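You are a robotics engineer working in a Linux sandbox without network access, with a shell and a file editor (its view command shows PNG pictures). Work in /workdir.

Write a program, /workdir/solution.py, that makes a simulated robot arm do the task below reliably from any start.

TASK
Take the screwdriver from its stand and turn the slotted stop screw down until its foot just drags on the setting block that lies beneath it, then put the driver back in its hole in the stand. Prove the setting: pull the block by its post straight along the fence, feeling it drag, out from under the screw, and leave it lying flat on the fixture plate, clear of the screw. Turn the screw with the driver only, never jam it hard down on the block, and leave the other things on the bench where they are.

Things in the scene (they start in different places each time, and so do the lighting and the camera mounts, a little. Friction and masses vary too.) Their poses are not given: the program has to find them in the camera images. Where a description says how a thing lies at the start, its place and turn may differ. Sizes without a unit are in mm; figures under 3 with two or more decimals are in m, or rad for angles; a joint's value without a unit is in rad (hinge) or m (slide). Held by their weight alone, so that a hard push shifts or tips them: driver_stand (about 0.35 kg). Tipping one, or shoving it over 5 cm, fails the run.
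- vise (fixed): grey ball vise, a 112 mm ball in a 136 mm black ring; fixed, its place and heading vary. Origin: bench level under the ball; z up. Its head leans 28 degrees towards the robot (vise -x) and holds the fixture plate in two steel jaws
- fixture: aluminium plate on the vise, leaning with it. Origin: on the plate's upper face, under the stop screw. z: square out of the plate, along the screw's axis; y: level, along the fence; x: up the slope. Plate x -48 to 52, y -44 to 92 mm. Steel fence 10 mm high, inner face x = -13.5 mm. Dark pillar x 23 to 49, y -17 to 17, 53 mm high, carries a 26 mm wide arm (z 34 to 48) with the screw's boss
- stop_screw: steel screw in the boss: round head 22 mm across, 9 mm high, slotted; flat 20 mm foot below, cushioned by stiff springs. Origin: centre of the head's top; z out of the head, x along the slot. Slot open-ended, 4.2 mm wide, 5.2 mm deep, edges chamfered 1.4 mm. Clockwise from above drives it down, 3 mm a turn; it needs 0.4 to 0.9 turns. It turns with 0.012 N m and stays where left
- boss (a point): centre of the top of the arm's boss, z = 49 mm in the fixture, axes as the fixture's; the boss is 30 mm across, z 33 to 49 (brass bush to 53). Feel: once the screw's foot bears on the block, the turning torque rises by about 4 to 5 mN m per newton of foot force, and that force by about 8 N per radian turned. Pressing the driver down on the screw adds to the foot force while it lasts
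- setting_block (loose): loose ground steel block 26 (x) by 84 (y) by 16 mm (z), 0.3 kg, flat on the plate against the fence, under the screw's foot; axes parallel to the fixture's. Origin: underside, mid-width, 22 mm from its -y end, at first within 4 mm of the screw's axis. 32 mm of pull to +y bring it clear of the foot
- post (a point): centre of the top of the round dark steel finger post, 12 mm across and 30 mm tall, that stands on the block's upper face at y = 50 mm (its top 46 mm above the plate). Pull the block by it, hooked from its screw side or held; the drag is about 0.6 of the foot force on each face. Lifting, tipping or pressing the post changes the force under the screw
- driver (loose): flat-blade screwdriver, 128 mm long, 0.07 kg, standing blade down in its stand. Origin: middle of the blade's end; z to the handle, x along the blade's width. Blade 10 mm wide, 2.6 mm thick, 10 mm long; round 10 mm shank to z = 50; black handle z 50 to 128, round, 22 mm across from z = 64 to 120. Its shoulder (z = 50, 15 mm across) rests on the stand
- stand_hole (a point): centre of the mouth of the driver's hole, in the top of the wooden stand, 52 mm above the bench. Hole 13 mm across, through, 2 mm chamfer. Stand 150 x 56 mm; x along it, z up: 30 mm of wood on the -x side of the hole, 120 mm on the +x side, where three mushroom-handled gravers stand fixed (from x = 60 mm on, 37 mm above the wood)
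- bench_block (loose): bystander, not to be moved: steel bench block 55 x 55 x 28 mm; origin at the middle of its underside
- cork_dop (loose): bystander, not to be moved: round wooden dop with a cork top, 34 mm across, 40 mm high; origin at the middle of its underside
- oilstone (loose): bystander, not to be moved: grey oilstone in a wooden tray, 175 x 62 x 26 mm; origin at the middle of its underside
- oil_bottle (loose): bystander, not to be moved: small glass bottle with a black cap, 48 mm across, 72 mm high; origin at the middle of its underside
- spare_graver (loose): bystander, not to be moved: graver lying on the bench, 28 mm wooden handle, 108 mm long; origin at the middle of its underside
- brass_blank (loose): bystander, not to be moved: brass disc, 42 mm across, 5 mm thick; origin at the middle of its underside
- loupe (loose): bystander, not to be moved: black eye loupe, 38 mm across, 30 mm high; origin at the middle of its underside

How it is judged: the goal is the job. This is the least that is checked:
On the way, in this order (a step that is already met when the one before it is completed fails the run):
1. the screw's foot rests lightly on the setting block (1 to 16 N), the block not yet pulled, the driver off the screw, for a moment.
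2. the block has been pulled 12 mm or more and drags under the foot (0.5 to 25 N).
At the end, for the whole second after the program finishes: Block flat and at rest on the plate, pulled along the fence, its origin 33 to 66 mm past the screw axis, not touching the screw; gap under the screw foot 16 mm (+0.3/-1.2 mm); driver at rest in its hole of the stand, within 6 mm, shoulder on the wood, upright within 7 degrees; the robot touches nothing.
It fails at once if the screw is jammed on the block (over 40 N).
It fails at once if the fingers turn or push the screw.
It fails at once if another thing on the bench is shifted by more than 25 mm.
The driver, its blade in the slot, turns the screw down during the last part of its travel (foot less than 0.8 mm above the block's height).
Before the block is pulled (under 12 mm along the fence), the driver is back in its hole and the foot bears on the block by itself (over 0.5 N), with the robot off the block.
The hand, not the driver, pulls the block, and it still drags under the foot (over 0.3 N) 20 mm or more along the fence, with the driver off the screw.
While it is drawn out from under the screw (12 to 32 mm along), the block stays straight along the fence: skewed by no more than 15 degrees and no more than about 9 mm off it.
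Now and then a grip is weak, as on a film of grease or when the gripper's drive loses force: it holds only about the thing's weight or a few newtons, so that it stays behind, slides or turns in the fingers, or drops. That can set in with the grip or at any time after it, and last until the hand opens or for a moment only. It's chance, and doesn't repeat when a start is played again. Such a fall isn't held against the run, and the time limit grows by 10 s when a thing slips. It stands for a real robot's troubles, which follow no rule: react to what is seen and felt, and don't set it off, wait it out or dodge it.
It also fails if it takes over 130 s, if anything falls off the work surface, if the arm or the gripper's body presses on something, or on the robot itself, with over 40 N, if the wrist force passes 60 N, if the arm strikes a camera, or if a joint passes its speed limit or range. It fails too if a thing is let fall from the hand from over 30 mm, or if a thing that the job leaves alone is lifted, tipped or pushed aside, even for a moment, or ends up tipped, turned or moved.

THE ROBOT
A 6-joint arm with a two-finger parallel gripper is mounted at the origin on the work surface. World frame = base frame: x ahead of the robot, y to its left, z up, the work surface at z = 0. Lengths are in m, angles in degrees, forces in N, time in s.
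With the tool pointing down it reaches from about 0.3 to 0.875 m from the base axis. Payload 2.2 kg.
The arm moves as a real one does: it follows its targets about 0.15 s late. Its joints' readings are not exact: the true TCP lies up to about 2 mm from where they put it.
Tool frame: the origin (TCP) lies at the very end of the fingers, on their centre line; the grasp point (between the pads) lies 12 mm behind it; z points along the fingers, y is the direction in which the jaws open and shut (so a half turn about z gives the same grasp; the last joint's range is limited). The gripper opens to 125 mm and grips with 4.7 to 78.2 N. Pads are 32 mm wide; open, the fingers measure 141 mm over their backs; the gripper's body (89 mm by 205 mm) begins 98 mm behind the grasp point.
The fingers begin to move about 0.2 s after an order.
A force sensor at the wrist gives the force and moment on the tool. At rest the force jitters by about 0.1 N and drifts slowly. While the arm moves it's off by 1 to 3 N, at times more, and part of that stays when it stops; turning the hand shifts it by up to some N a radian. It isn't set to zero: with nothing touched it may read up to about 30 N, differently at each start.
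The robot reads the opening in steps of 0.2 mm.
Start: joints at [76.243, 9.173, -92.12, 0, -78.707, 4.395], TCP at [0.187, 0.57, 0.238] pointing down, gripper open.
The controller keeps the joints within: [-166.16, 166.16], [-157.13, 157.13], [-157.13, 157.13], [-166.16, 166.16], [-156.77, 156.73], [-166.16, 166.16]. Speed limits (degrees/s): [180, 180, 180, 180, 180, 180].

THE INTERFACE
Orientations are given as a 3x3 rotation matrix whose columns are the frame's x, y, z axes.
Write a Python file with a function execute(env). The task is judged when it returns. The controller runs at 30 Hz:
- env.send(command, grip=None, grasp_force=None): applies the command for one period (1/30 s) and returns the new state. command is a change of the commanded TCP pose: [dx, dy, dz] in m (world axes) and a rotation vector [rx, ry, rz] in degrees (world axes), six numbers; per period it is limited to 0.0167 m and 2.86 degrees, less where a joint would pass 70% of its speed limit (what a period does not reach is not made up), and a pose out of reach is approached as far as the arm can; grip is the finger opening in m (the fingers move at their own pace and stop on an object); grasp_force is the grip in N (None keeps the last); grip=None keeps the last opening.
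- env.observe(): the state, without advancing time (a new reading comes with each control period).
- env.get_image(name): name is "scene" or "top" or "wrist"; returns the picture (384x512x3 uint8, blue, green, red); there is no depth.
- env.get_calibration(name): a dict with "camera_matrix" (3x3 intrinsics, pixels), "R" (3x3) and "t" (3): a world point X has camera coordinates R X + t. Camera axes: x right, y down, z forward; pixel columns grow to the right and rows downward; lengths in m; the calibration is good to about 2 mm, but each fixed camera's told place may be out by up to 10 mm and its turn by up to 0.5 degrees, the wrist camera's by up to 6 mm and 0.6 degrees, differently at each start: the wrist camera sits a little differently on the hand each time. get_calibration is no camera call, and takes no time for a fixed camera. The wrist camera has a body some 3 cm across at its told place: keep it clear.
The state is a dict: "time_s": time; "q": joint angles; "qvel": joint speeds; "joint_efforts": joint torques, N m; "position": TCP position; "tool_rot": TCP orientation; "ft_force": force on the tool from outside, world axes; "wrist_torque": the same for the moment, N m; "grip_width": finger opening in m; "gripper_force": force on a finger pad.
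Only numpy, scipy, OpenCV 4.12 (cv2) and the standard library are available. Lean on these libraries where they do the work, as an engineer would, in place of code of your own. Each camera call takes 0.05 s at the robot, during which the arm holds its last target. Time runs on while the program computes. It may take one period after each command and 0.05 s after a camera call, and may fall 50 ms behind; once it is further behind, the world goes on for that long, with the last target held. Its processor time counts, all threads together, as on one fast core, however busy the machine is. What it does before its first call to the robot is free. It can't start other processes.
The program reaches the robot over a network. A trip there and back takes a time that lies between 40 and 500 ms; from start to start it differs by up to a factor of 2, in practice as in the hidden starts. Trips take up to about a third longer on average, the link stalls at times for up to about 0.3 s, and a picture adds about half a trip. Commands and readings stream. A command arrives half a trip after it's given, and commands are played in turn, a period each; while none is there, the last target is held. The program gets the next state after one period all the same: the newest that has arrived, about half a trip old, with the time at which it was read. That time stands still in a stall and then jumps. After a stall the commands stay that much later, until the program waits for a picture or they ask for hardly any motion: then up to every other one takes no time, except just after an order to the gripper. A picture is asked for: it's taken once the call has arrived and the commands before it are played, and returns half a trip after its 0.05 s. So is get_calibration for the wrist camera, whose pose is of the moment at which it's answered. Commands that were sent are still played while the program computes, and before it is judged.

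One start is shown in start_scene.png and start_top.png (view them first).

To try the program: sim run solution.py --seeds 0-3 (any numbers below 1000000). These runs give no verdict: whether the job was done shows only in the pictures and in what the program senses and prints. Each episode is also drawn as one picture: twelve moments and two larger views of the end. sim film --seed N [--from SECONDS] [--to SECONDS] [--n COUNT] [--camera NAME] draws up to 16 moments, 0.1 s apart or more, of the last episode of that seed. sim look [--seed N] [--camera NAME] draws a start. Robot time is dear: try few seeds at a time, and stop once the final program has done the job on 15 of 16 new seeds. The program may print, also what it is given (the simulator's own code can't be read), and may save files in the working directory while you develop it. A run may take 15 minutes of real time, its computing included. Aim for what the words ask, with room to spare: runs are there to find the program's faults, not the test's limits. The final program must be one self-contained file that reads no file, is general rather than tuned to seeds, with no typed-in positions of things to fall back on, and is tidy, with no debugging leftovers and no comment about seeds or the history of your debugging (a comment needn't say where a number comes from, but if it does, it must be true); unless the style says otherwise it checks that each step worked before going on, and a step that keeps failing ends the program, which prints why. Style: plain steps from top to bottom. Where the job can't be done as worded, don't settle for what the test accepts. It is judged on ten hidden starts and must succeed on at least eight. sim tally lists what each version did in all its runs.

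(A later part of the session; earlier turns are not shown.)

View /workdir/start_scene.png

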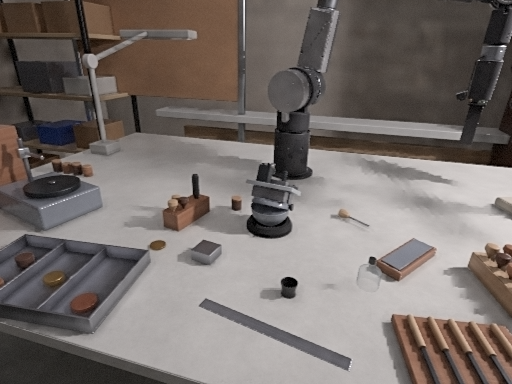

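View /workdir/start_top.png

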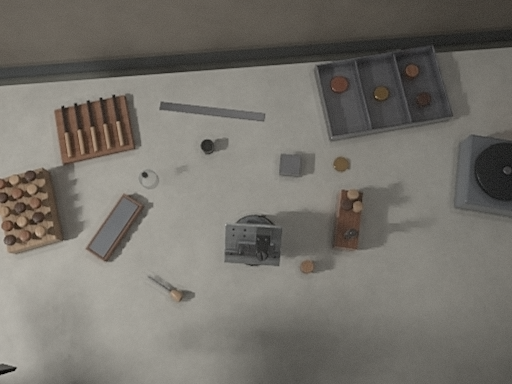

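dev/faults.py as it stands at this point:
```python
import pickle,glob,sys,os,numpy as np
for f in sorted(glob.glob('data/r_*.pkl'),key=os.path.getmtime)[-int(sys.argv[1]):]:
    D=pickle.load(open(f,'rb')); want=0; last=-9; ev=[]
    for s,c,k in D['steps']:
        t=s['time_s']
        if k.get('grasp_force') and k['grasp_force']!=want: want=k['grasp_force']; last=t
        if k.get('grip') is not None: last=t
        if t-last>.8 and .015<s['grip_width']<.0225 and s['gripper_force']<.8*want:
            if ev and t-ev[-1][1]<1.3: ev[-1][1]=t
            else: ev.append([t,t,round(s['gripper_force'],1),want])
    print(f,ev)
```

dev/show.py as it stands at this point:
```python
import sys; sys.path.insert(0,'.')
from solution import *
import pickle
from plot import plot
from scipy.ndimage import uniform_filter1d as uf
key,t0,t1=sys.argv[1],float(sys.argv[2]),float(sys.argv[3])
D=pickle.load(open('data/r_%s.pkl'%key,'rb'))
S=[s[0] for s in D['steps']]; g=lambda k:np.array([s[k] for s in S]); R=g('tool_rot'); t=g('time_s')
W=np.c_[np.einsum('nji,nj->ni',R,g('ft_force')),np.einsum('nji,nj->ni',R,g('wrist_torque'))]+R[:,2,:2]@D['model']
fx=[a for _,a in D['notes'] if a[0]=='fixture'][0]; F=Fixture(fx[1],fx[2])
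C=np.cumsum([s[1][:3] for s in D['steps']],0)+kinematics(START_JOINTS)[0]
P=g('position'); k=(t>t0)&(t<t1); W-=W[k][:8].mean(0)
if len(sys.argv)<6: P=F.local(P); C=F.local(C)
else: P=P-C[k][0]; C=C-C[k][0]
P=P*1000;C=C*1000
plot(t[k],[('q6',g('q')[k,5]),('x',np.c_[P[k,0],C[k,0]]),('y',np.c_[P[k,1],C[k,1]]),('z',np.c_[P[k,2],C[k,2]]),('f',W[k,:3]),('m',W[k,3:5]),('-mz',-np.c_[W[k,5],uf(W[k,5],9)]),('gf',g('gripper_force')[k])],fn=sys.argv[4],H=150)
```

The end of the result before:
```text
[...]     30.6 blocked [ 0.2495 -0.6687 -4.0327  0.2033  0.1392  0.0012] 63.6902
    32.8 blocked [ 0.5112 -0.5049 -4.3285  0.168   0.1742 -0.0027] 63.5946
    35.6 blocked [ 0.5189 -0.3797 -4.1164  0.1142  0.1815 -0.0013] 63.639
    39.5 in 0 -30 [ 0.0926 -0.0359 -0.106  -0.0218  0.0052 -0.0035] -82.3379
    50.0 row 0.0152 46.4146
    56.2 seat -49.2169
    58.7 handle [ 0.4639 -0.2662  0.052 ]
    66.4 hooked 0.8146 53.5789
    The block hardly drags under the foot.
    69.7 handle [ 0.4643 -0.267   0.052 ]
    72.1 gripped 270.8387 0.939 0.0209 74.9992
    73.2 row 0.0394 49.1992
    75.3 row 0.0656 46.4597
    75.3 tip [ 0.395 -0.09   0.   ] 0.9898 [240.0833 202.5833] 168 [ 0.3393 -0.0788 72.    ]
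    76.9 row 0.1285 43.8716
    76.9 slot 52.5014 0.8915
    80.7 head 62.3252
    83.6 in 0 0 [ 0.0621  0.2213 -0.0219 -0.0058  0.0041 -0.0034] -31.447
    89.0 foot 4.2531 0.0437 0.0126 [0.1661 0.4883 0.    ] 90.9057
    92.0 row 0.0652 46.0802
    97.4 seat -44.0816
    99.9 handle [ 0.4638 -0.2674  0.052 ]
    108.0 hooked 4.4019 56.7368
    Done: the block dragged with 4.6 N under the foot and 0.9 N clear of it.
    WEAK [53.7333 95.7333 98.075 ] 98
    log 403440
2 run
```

```bash
cd /workdir; python3 dev/faults.py 40 | grep -v '\[\]'; python3 dev/show.py 403440 93 99.5 p.png w; python3 - <<'E'
import pickle,glob,os
for f in sorted(glob.glob('data/r_*.pkl'),key=os.path.getmtime):
    D=pickle.load(open(f,'rb')); S=D['steps']
    for i,(s,c,k) in enumerate(S):
        if k.get('grasp_force')==25: print(f,round(s['time_s'],1),[round(S[j][0]['gripper_force']) for j in range(i+6,min(i+75,len(S)),5)])
E
```

View /workdir/p.png

```text
data/r_103440.pkl [[75.525, 77.8083, 10.6, 25]]
data/r_100282.pkl [[22.4917, 46.0917, 27.3, 75.0]]
data/r_403440.pkl [[54.1167, 56.4, 16.5, 25]]
data/r_3779.pkl 55.5 [75, 25, 25, 25, 25, 25, 25, 25, 25, 25, 25, 25, 25, 25]
data/r_8546.pkl 41.7 [75, 25, 25, 25, 25, 25, 25, 25, 25, 25, 25, 25, 25, 25]
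data/r_282.pkl 49.8 [75, 25, 25, 25, 25, 25, 25, 25, 25, 25, 25, 25, 25, 25]
data/r_101101.pkl 57.0 [75, 25, 25, 25, 25, 25, 25, 25, 25, 25, 25, 25, 25, 25]
data/r_3440.pkl 54.2 [25, 25, 25, 25, 25, 25, 25, 25, 25, 25, 25, 25, 25, 25]
data/r_2038.pkl 44.6 [75, 25, 25, 25, 25, 25, 25, 25, 25, 25, 25, 25, 25, 25]
data/r_1691.pkl 52.0 [25, 25, 25, 25, 25, 25, 25, 25, 25, 25, 25, 25, 25, 25]
data/r_139.pkl 55.2 [75, 25, 25, 25, 25, 25, 25, 25, 25, 25, 25, 25, 25, 25]
data/r_3834.pkl 58.7 [75, 25, 25, 25, 25, 25, 25, 25, 25, 25, 25, 25, 25, 25]
data/r_3806.pkl 54.5 [75, 25, 25, 25, 25, 25, 25, 25, 25, 25, 25, 25, 25, 25]
data/r_5700.pkl 52.9 [75, 25, 25, 25, 25, 25, 25, 25, 25, 25, 25, 25, 25, 25]
data/r_2945.pkl 54.7 [75, 25, 25, 25, 25, 25, 25, 25, 25, 25, 25, 25, 25, 25]
data/r_2433.pkl 61.8 [75, 25, 25, 25, 25, 25, 25, 25, 25, 25, 25, 25, 25, 25]
data/r_103440.pkl 44.3 [5, 25, 25, 25, 25, 25, 25, 25, 25, 25, 25, 25, 25, 25]
data/r_103440.pkl 74.7 [75, 25, 11, 11, 11, 11, 11, 11, 11, 11, 11, 11, 11, 11]
data/r_108546.pkl 72.4 [75, 25, 25, 25, 25, 25, 25, 25, 25, 25, 25, 25, 25, 25]
data/r_100282.pkl 62.1 [75, 25, 25, 25, 25, 25, 25, 25, 25, 25, 25, 25, 25, 25]
data/r_100282.pkl 91.6 [75, 25, 25, 25, 25, 25, 25, 25, 25, 25, 25, 25, 25, 25]
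data/r_308546.pkl 42.5 [75, 25, 25, 25, 25, 25, 25, 25, 25, 25, 25, 25, 25, 25]
data/r_303440.pkl 46.7 [75, 25, 25, 25, 25, 25, 25, 25, 25, 25, 25, 25, 25, 25]
data/r_400282.pkl 31.2 [75, 25, 25, 25, 25, 25, 25, 25, 25, 25, 25, 25, 25, 25]
data/r_403440.pkl 53.3 [25, 25, 17, 17, 17, 17, 17, 17, 17, 17, 17, 17, 17, 17]
data/r_403440.pkl 95.3 [25, 25, 7, 25, 25, 25, 25, 25, 25, 25, 25, 25, 25, 25]
```

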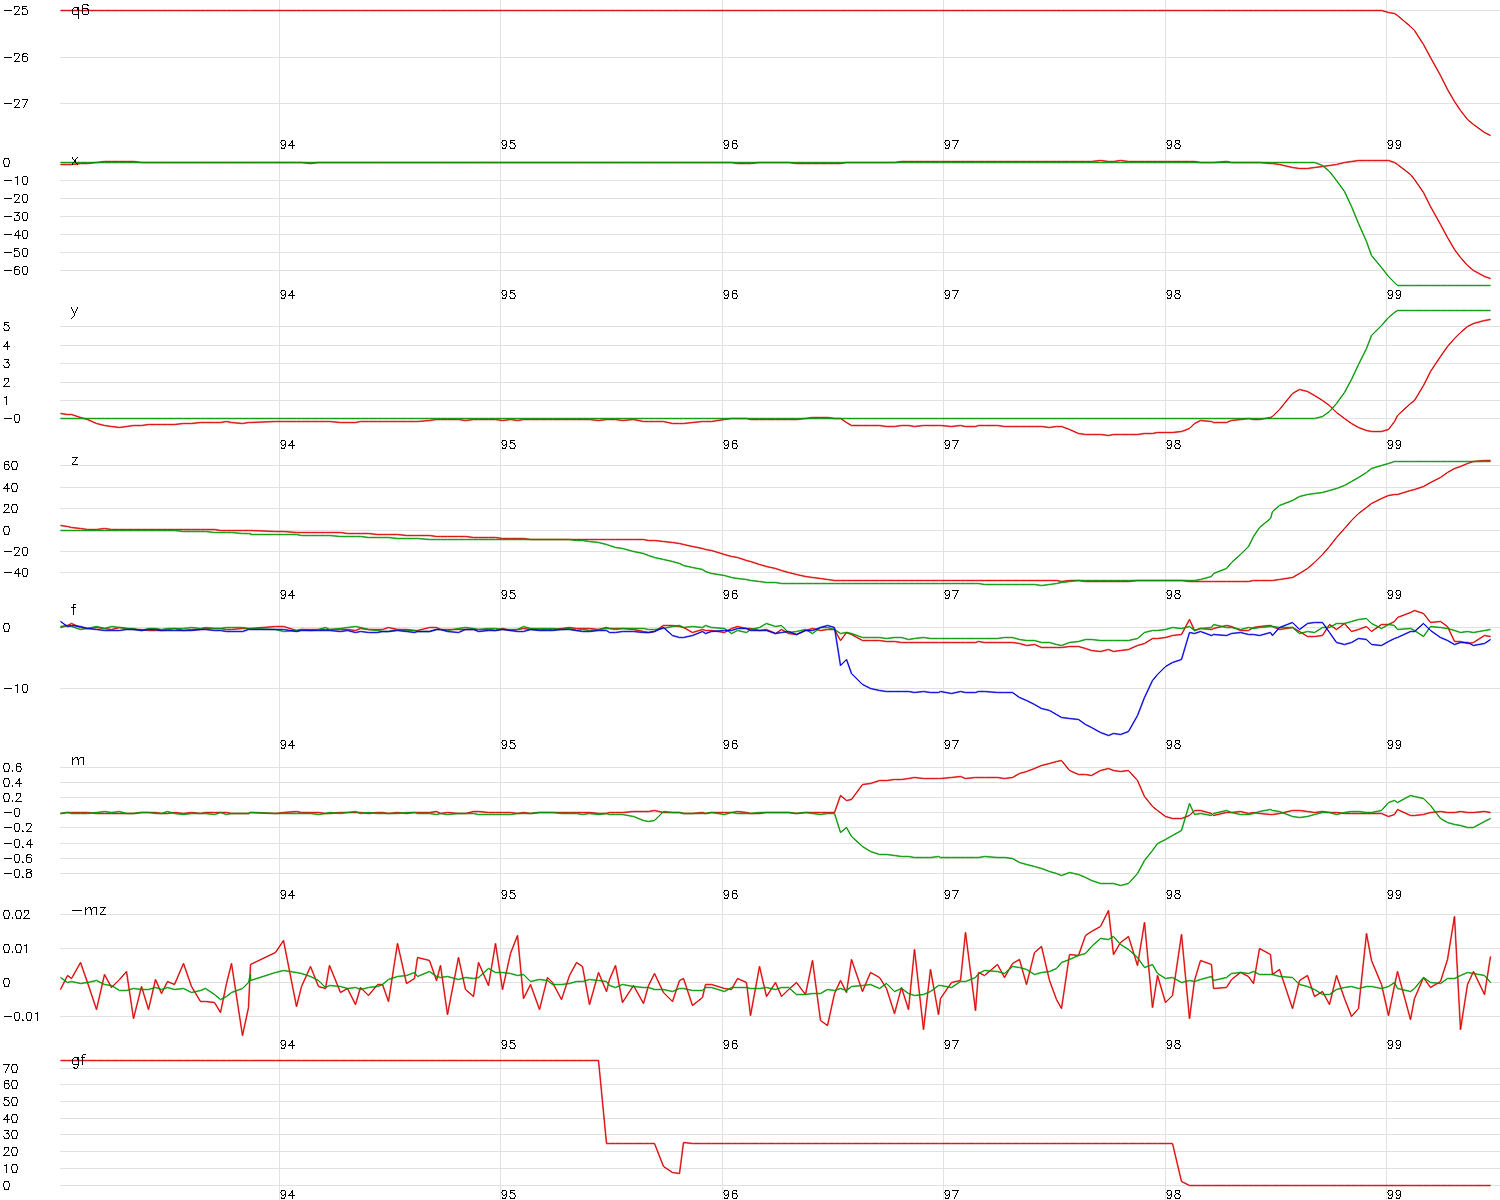

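```bash
cd /workdir; sim run solution.py --seeds 101-108 | grep -v printed
```

```text
seed 101: ran (80.43 s, 0.4 s of it while the program computed)
  peaks (forces smoothed over 0.04 s; joint_speed as a share of its limit): {'wrist_N': 14.93, 'joint_speed': 0.56}
    The grip is weak: gripping anew.
    Done: the block dragged with 5.2 N under the foot and 0.9 N clear of it.
seed 102: ran (66.32 s, 0.41 s of it while the program computed)
  peaks (forces smoothed over 0.04 s; joint_speed as a share of its limit): {'wrist_N': 16.37, 'joint_speed': 0.56}
    Done: the block dragged with 6.7 N under the foot and 1.2 N clear of it.
seed 103: ran (84.95 s, 0.39 s of it while the program computed)
  peaks (forces smoothed over 0.04 s; joint_speed as a share of its limit): {'wrist_N': 15.44, 'joint_speed': 0.55}
    The grip is weak: gripping anew.
    Done: the block dragged with 6.0 N under the foot and 1.3 N clear of it.
seed 104: ran (77.29 s, 0.41 s of it while the program computed)
  peaks (forces smoothed over 0.04 s; joint_speed as a share of its limit): {'wrist_N': 16.78, 'joint_speed': 0.57}
    Done: the block dragged with 5.9 N under the foot and 0.8 N clear of it.
seed 105: ran (89.01 s, 0.4 s of it while the program computed)
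  peaks (forces smoothed over 0.04 s; joint_speed as a share of its limit): {'wrist_N': 18.04, 'joint_speed': 0.56}
    The driver slid in the fingers: gripping anew.
    Done: the block dragged with 5.0 N under the foot and 0.7 N clear of it.
seed 106: ran (67.57 s, 0.38 s of it while the program computed)
  peaks (forces smoothed over 0.04 s; joint_speed as a share of its limit): {'wrist_N': 18.11, 'joint_speed': 0.57}
    Done: the block dragged with 5.9 N under the foot and 1.1 N clear of it.
seed 107: ran (77.95 s, 0.4 s of it while the program computed)
  peaks (forces smoothed over 0.04 s; joint_speed as a share of its limit): {'wrist_N': 17.58, 'joint_speed': 0.55}
    Done: the block dragged with 6.2 N under the foot and 0.6 N clear of it.
seed 108: ran (77.78 s, 0.37 s of it while the program computed)
  peaks (forces smoothed over 0.04 s; joint_speed as a share of its limit): {'wrist_N': 17.52, 'joint_speed': 0.56}
    Done: the block dragged with 6.8 N under the foot and 1.0 N clear of it.
seed 101 drawn, picture: /workdir/pics/film_40_101.png
seed 102 drawn, picture: /workdir/pics/film_40_102.png
seed 103 drawn, picture: /workdir/pics/film_40_103.png
seed 104 drawn, picture: /workdir/pics/film_40_104.png
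seed 105 drawn, picture: /workdir/pics/film_40_105.png
seed 106 drawn, picture: /workdir/pics/film_40_106.png
seed 107 drawn, picture: /workdir/pics/film_40_107.png
seed 108 drawn, picture: /workdir/pics/film_40_108.png
8 run
```

```bash
cd /workdir; sim run solution.py --seeds 109-116 | grep -v -e printed -e drawn; python3 - <<'E'
import cv2,glob,numpy as np
im=[cv2.imread(glob.glob('pics/film_*_%d.png'%s)[0]) for s in range(101,117)]
w=[cv2.resize(i[675:][120:290,230:480],None,fx=2,fy=2,interpolation=cv2.INTER_CUBIC) for i in im]
cv2.imwrite('m.png',np.vstack([np.hstack(w[i*4:i*4+4]) for i in range(4)]))
w=[cv2.resize(np.vstack([i[0:225,0:300][60:190,50:260],i[450:675,900:1200][60:190,50:260]]),None,fx=2,fy=2,interpolation=cv2.INTER_CUBIC) for i in im]
cv2.imwrite('n.png',np.vstack([np.hstack(w[i*4:i*4+4]) for i in range(4)]))
E
```

View /workdir/m.png

View /workdir/n.png

```text
seed 109: ran (64.36 s, 0.41 s of it while the program computed)
  peaks (forces smoothed over 0.04 s; joint_speed as a share of its limit): {'wrist_N': 12.48, 'joint_speed': 0.59}
    Done: the block dragged with 5.5 N under the foot and 0.6 N clear of it.
seed 110: ran (75.14 s, 0.42 s of it while the program computed)
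  peaks (forces smoothed over 0.04 s; joint_speed as a share of its limit): {'wrist_N': 13.13, 'joint_speed': 0.56}
    Done: the block dragged with 5.1 N under the foot and 0.9 N clear of it.
seed 111: ran (76.08 s, 0.42 s of it while the program computed)
  peaks (forces smoothed over 0.04 s; joint_speed as a share of its limit): {'wrist_N': 14.64, 'joint_speed': 0.57}
    Done: the block dragged with 4.8 N under the foot and 0.9 N clear of it.
seed 112: ran (89.02 s, 0.42 s of it while the program computed)
  peaks (forces smoothed over 0.04 s; joint_speed as a share of its limit): {'wrist_N': 14.19, 'joint_speed': 0.6}
    Done: the block dragged with 7.0 N under the foot and 0.7 N clear of it.
seed 113: ran (93.33 s, 0.43 s of it while the program computed)
  peaks (forces smoothed over 0.04 s; joint_speed as a share of its limit): {'wrist_N': 15.96, 'joint_speed': 0.56}
    Gripping the driver anew: the grip on the driver gave way.
    Done: the block dragged with 5.4 N under the foot and 0.9 N clear of it.
seed 114: ran (69.6 s, 0.38 s of it while the program computed)
  peaks (forces smoothed over 0.04 s; joint_speed as a share of its limit): {'wrist_N': 12.72, 'joint_speed': 0.54}
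    The grip is weak: gripping anew.
    Done: the block dragged with 5.3 N under the foot and 0.8 N clear of it.
seed 115: ran (75.47 s, 0.4 s of it while the program computed)
  peaks (forces smoothed over 0.04 s; joint_speed as a share of its limit): {'wrist_N': 14.56, 'joint_speed': 0.58}
    Done: the block dragged with 5.4 N under the foot and 0.6 N clear of it.
seed 116: ran (72.14 s, 0.4 s of it while the program computed)
  peaks (forces smoothed over 0.04 s; joint_speed as a share of its limit): {'wrist_N': 20.26, 'joint_speed': 0.55}
    Done: the block dragged with 4.9 N under the foot and 0.9 N clear of it.
8 run
```

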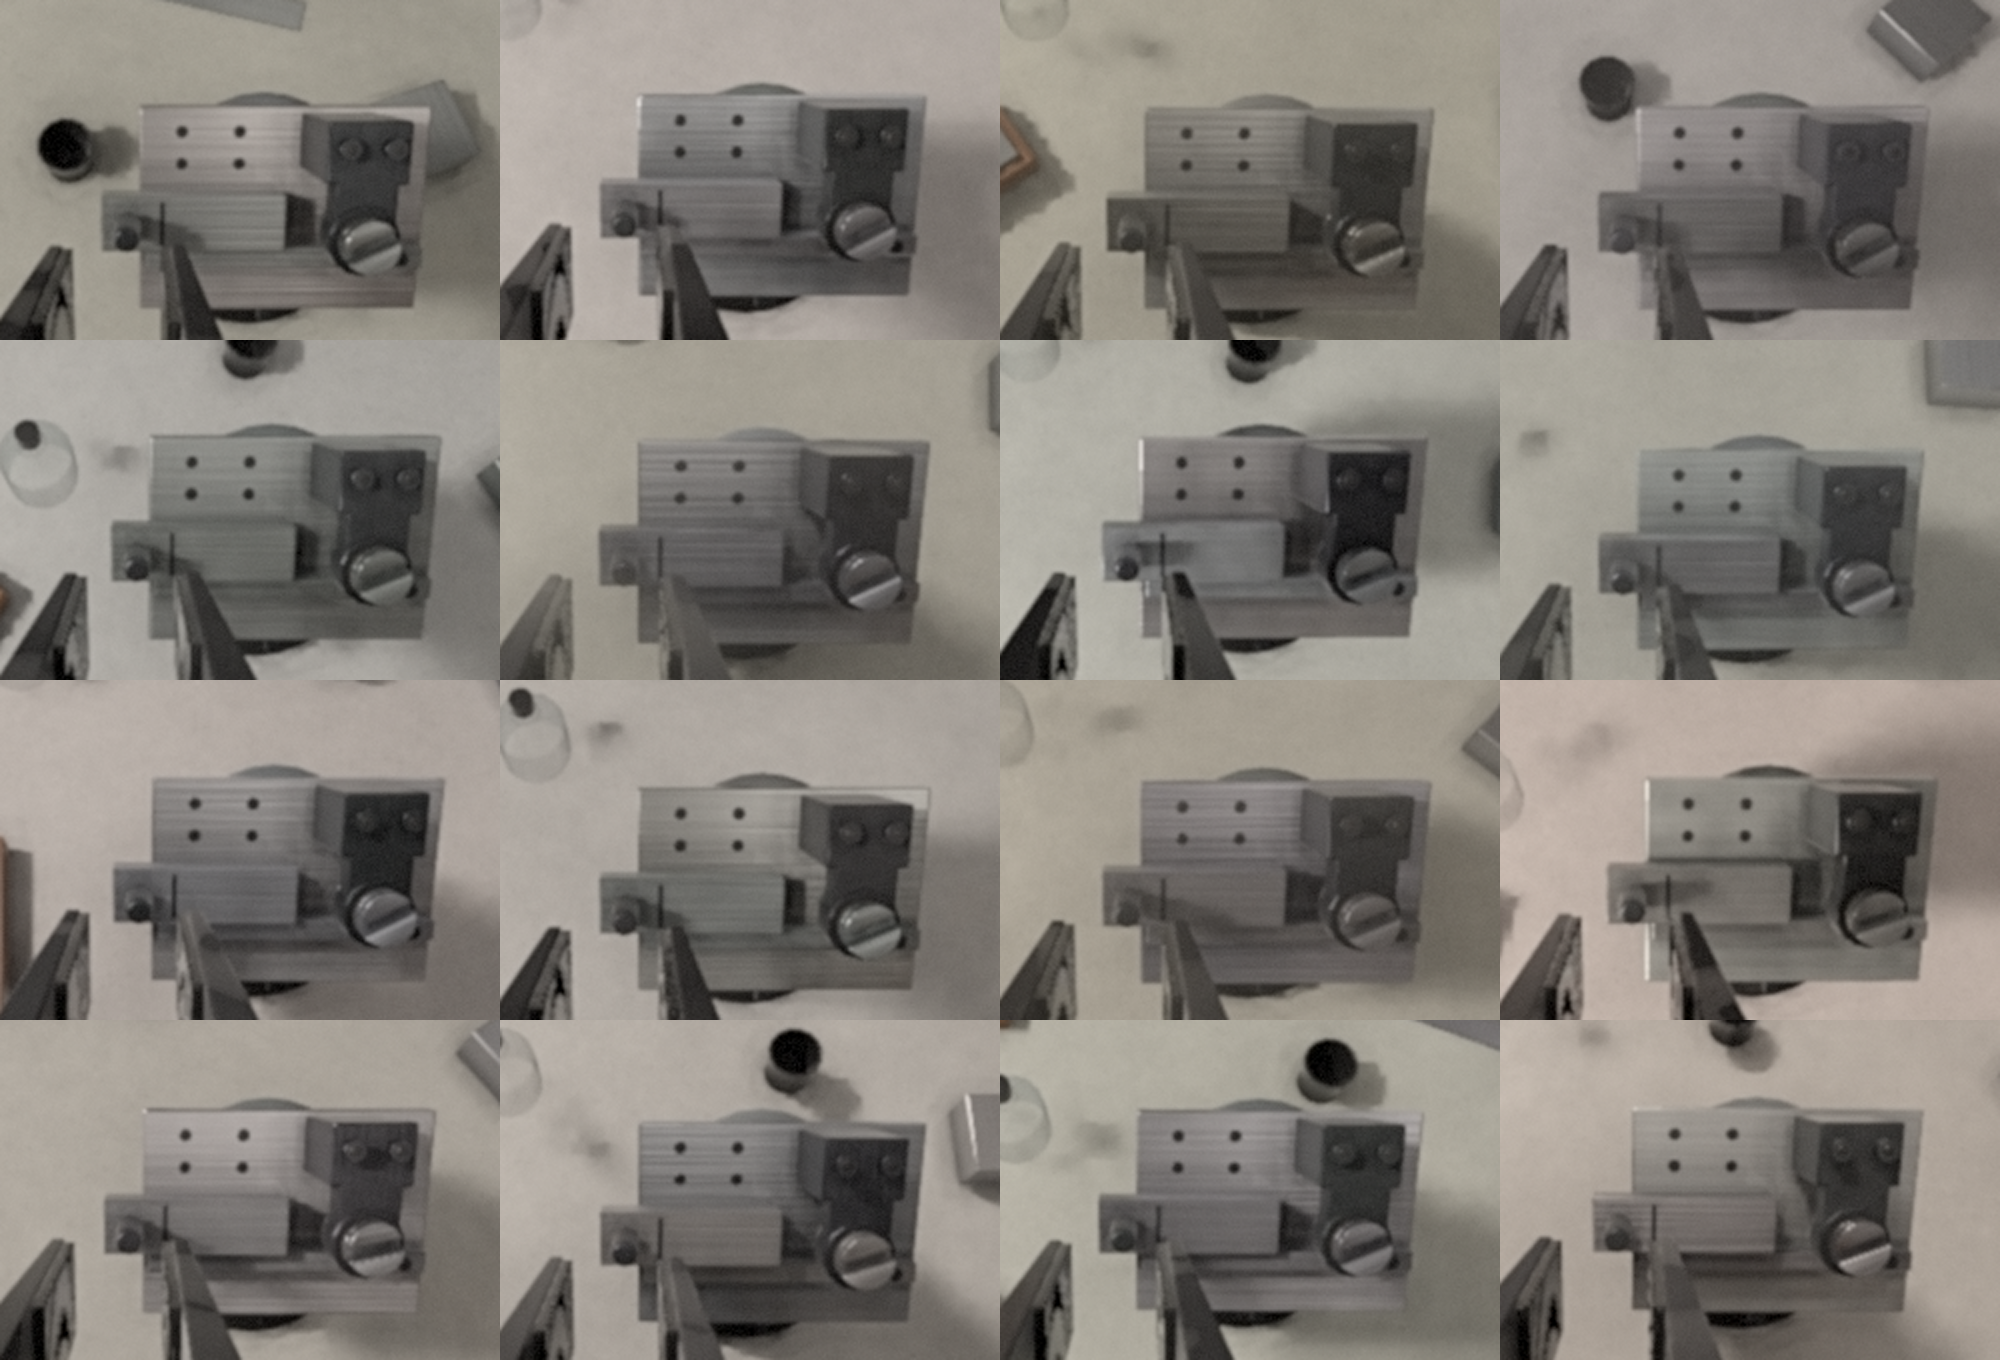

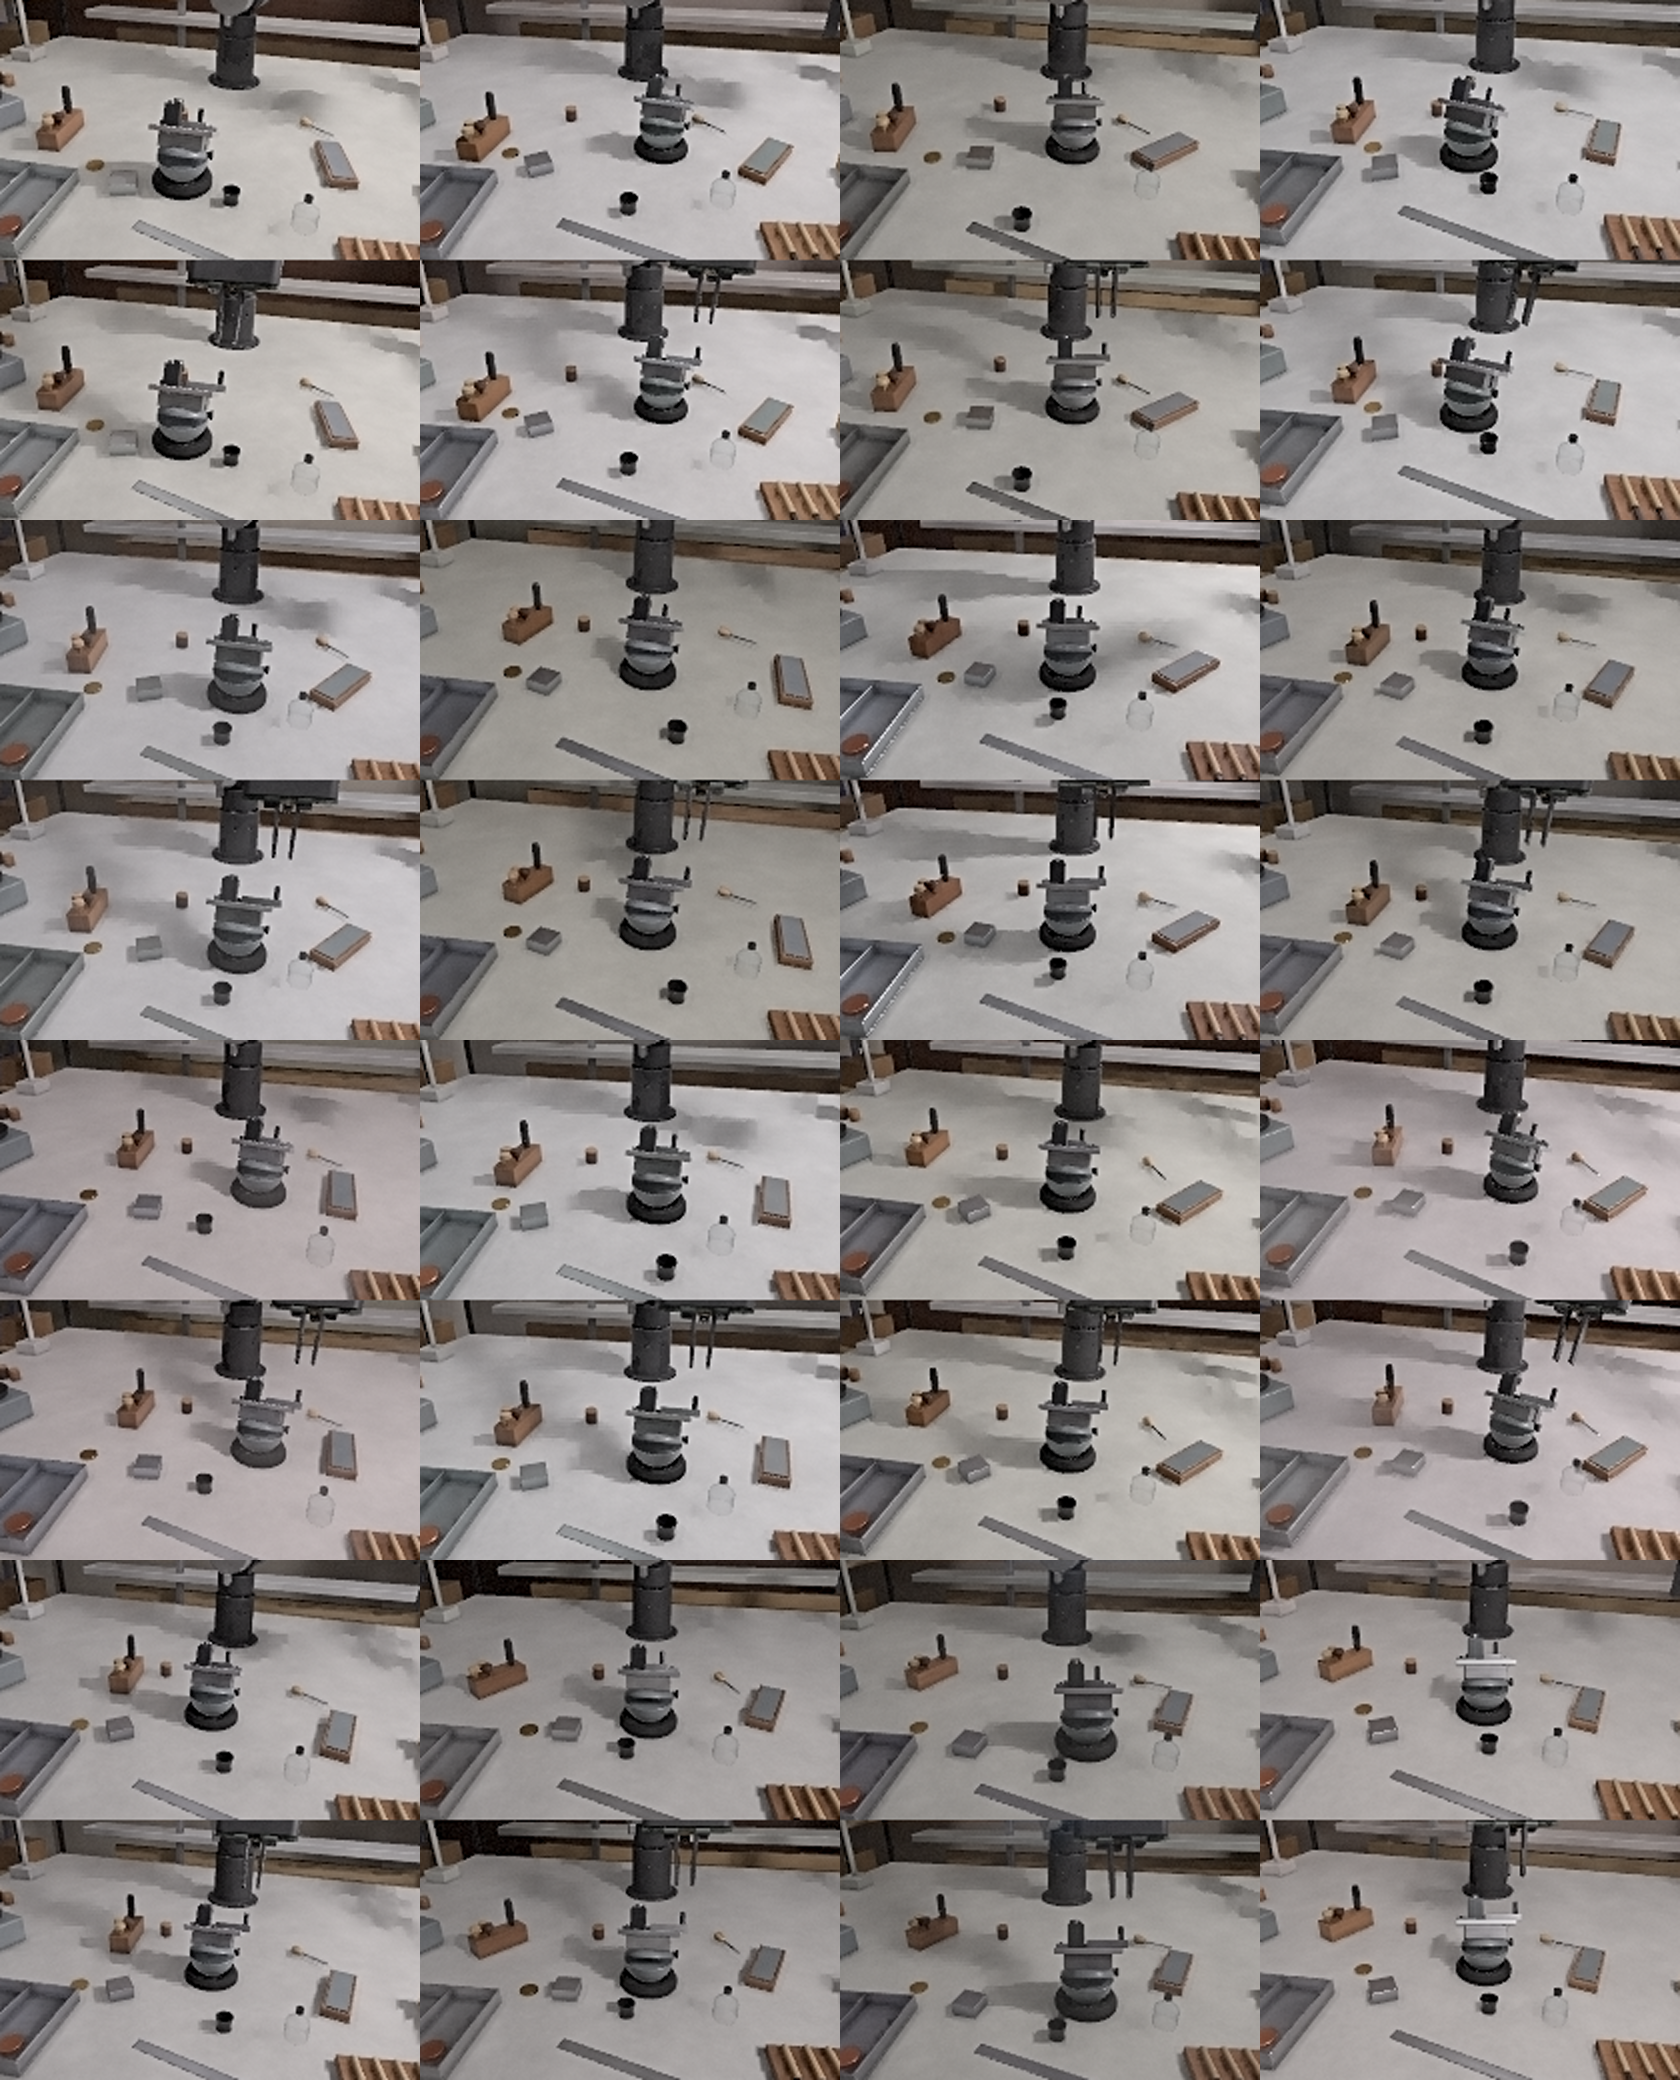

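```bash
cd /workdir; sim tally | tail -22; grep -nE 'seed|note|open\(|pickle|debug' solution.py; wc -l solution.py; tail -45 solution.py
```

```text
version 1, dev/probe0.py: 3 runs, on seeds 0-2; peak wrist force 0 N, highest fall 0 mm, largest shift of a thing to be left alone 0 mm
version 2, dev/probe1.py: 1 runs, on seeds 0; peak wrist force 2 N, highest fall 0 mm, largest shift of a thing to be left alone 0 mm
version 3, dev/run.py: 1 runs, on seeds 0; peak wrist force 15 N, highest fall 0 mm, largest shift of a thing to be left alone 0 mm
version 4, dev/run.py: 2 runs, on seeds 0-1; peak wrist force 56 N, highest fall 0 mm, largest shift of a thing to be left alone 0 mm
version 5, dev/run.py: 2 runs, on seeds 0-1; peak wrist force 19 N, highest fall 0 mm, largest shift of a thing to be left alone 0 mm
version 6, dev/run.py: 4 runs, on seeds 1-4; peak wrist force 18 N, highest fall 0 mm, largest shift of a thing to be left alone 0 mm
version 7, dev/run.py: 8 runs, on seeds 5-12; peak wrist force 16 N, highest fall 0 mm, largest shift of a thing to be left alone 0 mm
version 8, dev/run.py: 3 runs, on seeds 2-4; peak wrist force 18 N, highest fall 0 mm, largest shift of a thing to be left alone 0 mm
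version 9, dev/run.py: 3 runs, on seeds 2-4; peak wrist force 6 N, highest fall 158 mm, largest shift of a thing to be left alone 0 mm
version 10, dev/run.py: 3 runs, on seeds 2-4; peak wrist force 8 N, highest fall 157 mm, largest shift of a thing to be left alone 0 mm
version 11, dev/run.py: 2 runs, on seeds 2-3; peak wrist force 16 N, highest fall 0 mm, largest shift of a thing to be left alone 0 mm
version 12, solution.py as it stands: 16 runs, on seeds 101-116; peak wrist force 20 N, highest fall 0 mm, largest shift of a thing to be left alone 0 mm
1009 solution.py
    from_side = Stand(stand.hole, reach_in - 180 if grip.pitch > 0 else reach_in)
    arm.move(from_side.driver_pose(grip, 100 * MM))
    insert_driver(arm, from_side, grip)
    arm.move(raised(arm.pose, 60 * MM))


# ---------------------------------------------------------------- the job

def adjust_screw(arm, fixture, stand, spots):
    """Fetch the driver, set the screw and put the driver back; after a mishap, do it over."""
    for _ in range(3):
        grip = take_driver(arm, stand, fixture)
        try:
            measure_blade(arm, stand, grip, spots)
            set_screw(arm, fixture, grip)
        except Mishap as reason:
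            print(f"Gripping the driver anew: {reason}.")
            return_driver(arm, stand, grip, spots)
            continue
        return_driver(arm, stand, grip, spots)
        ensure_driver_in_stand(arm, stand, fixture)
        return
    raise Failure("the screw could not be set in three tries")


def do_job(env):
    arm = Arm(env)
    middle, stand, spots = survey_bench(env)
    fixture = survey_fixture(arm, middle)
    for _ in range(2):
        adjust_screw(arm, fixture, stand, spots)
        if hook_post(arm, fixture) > LEAST_DRAG:
            pull_block(arm, fixture)
            return
        print("The block hardly drags under the foot.")
        unhook(arm, fixture)
    raise Failure("setting the screw twice did not make the block drag")


def execute(env):
    cv2.setNumThreads(1)
    try:
        do_job(env)
    except Failure as reason:
        print(f"Stopped: {reason}.")
```

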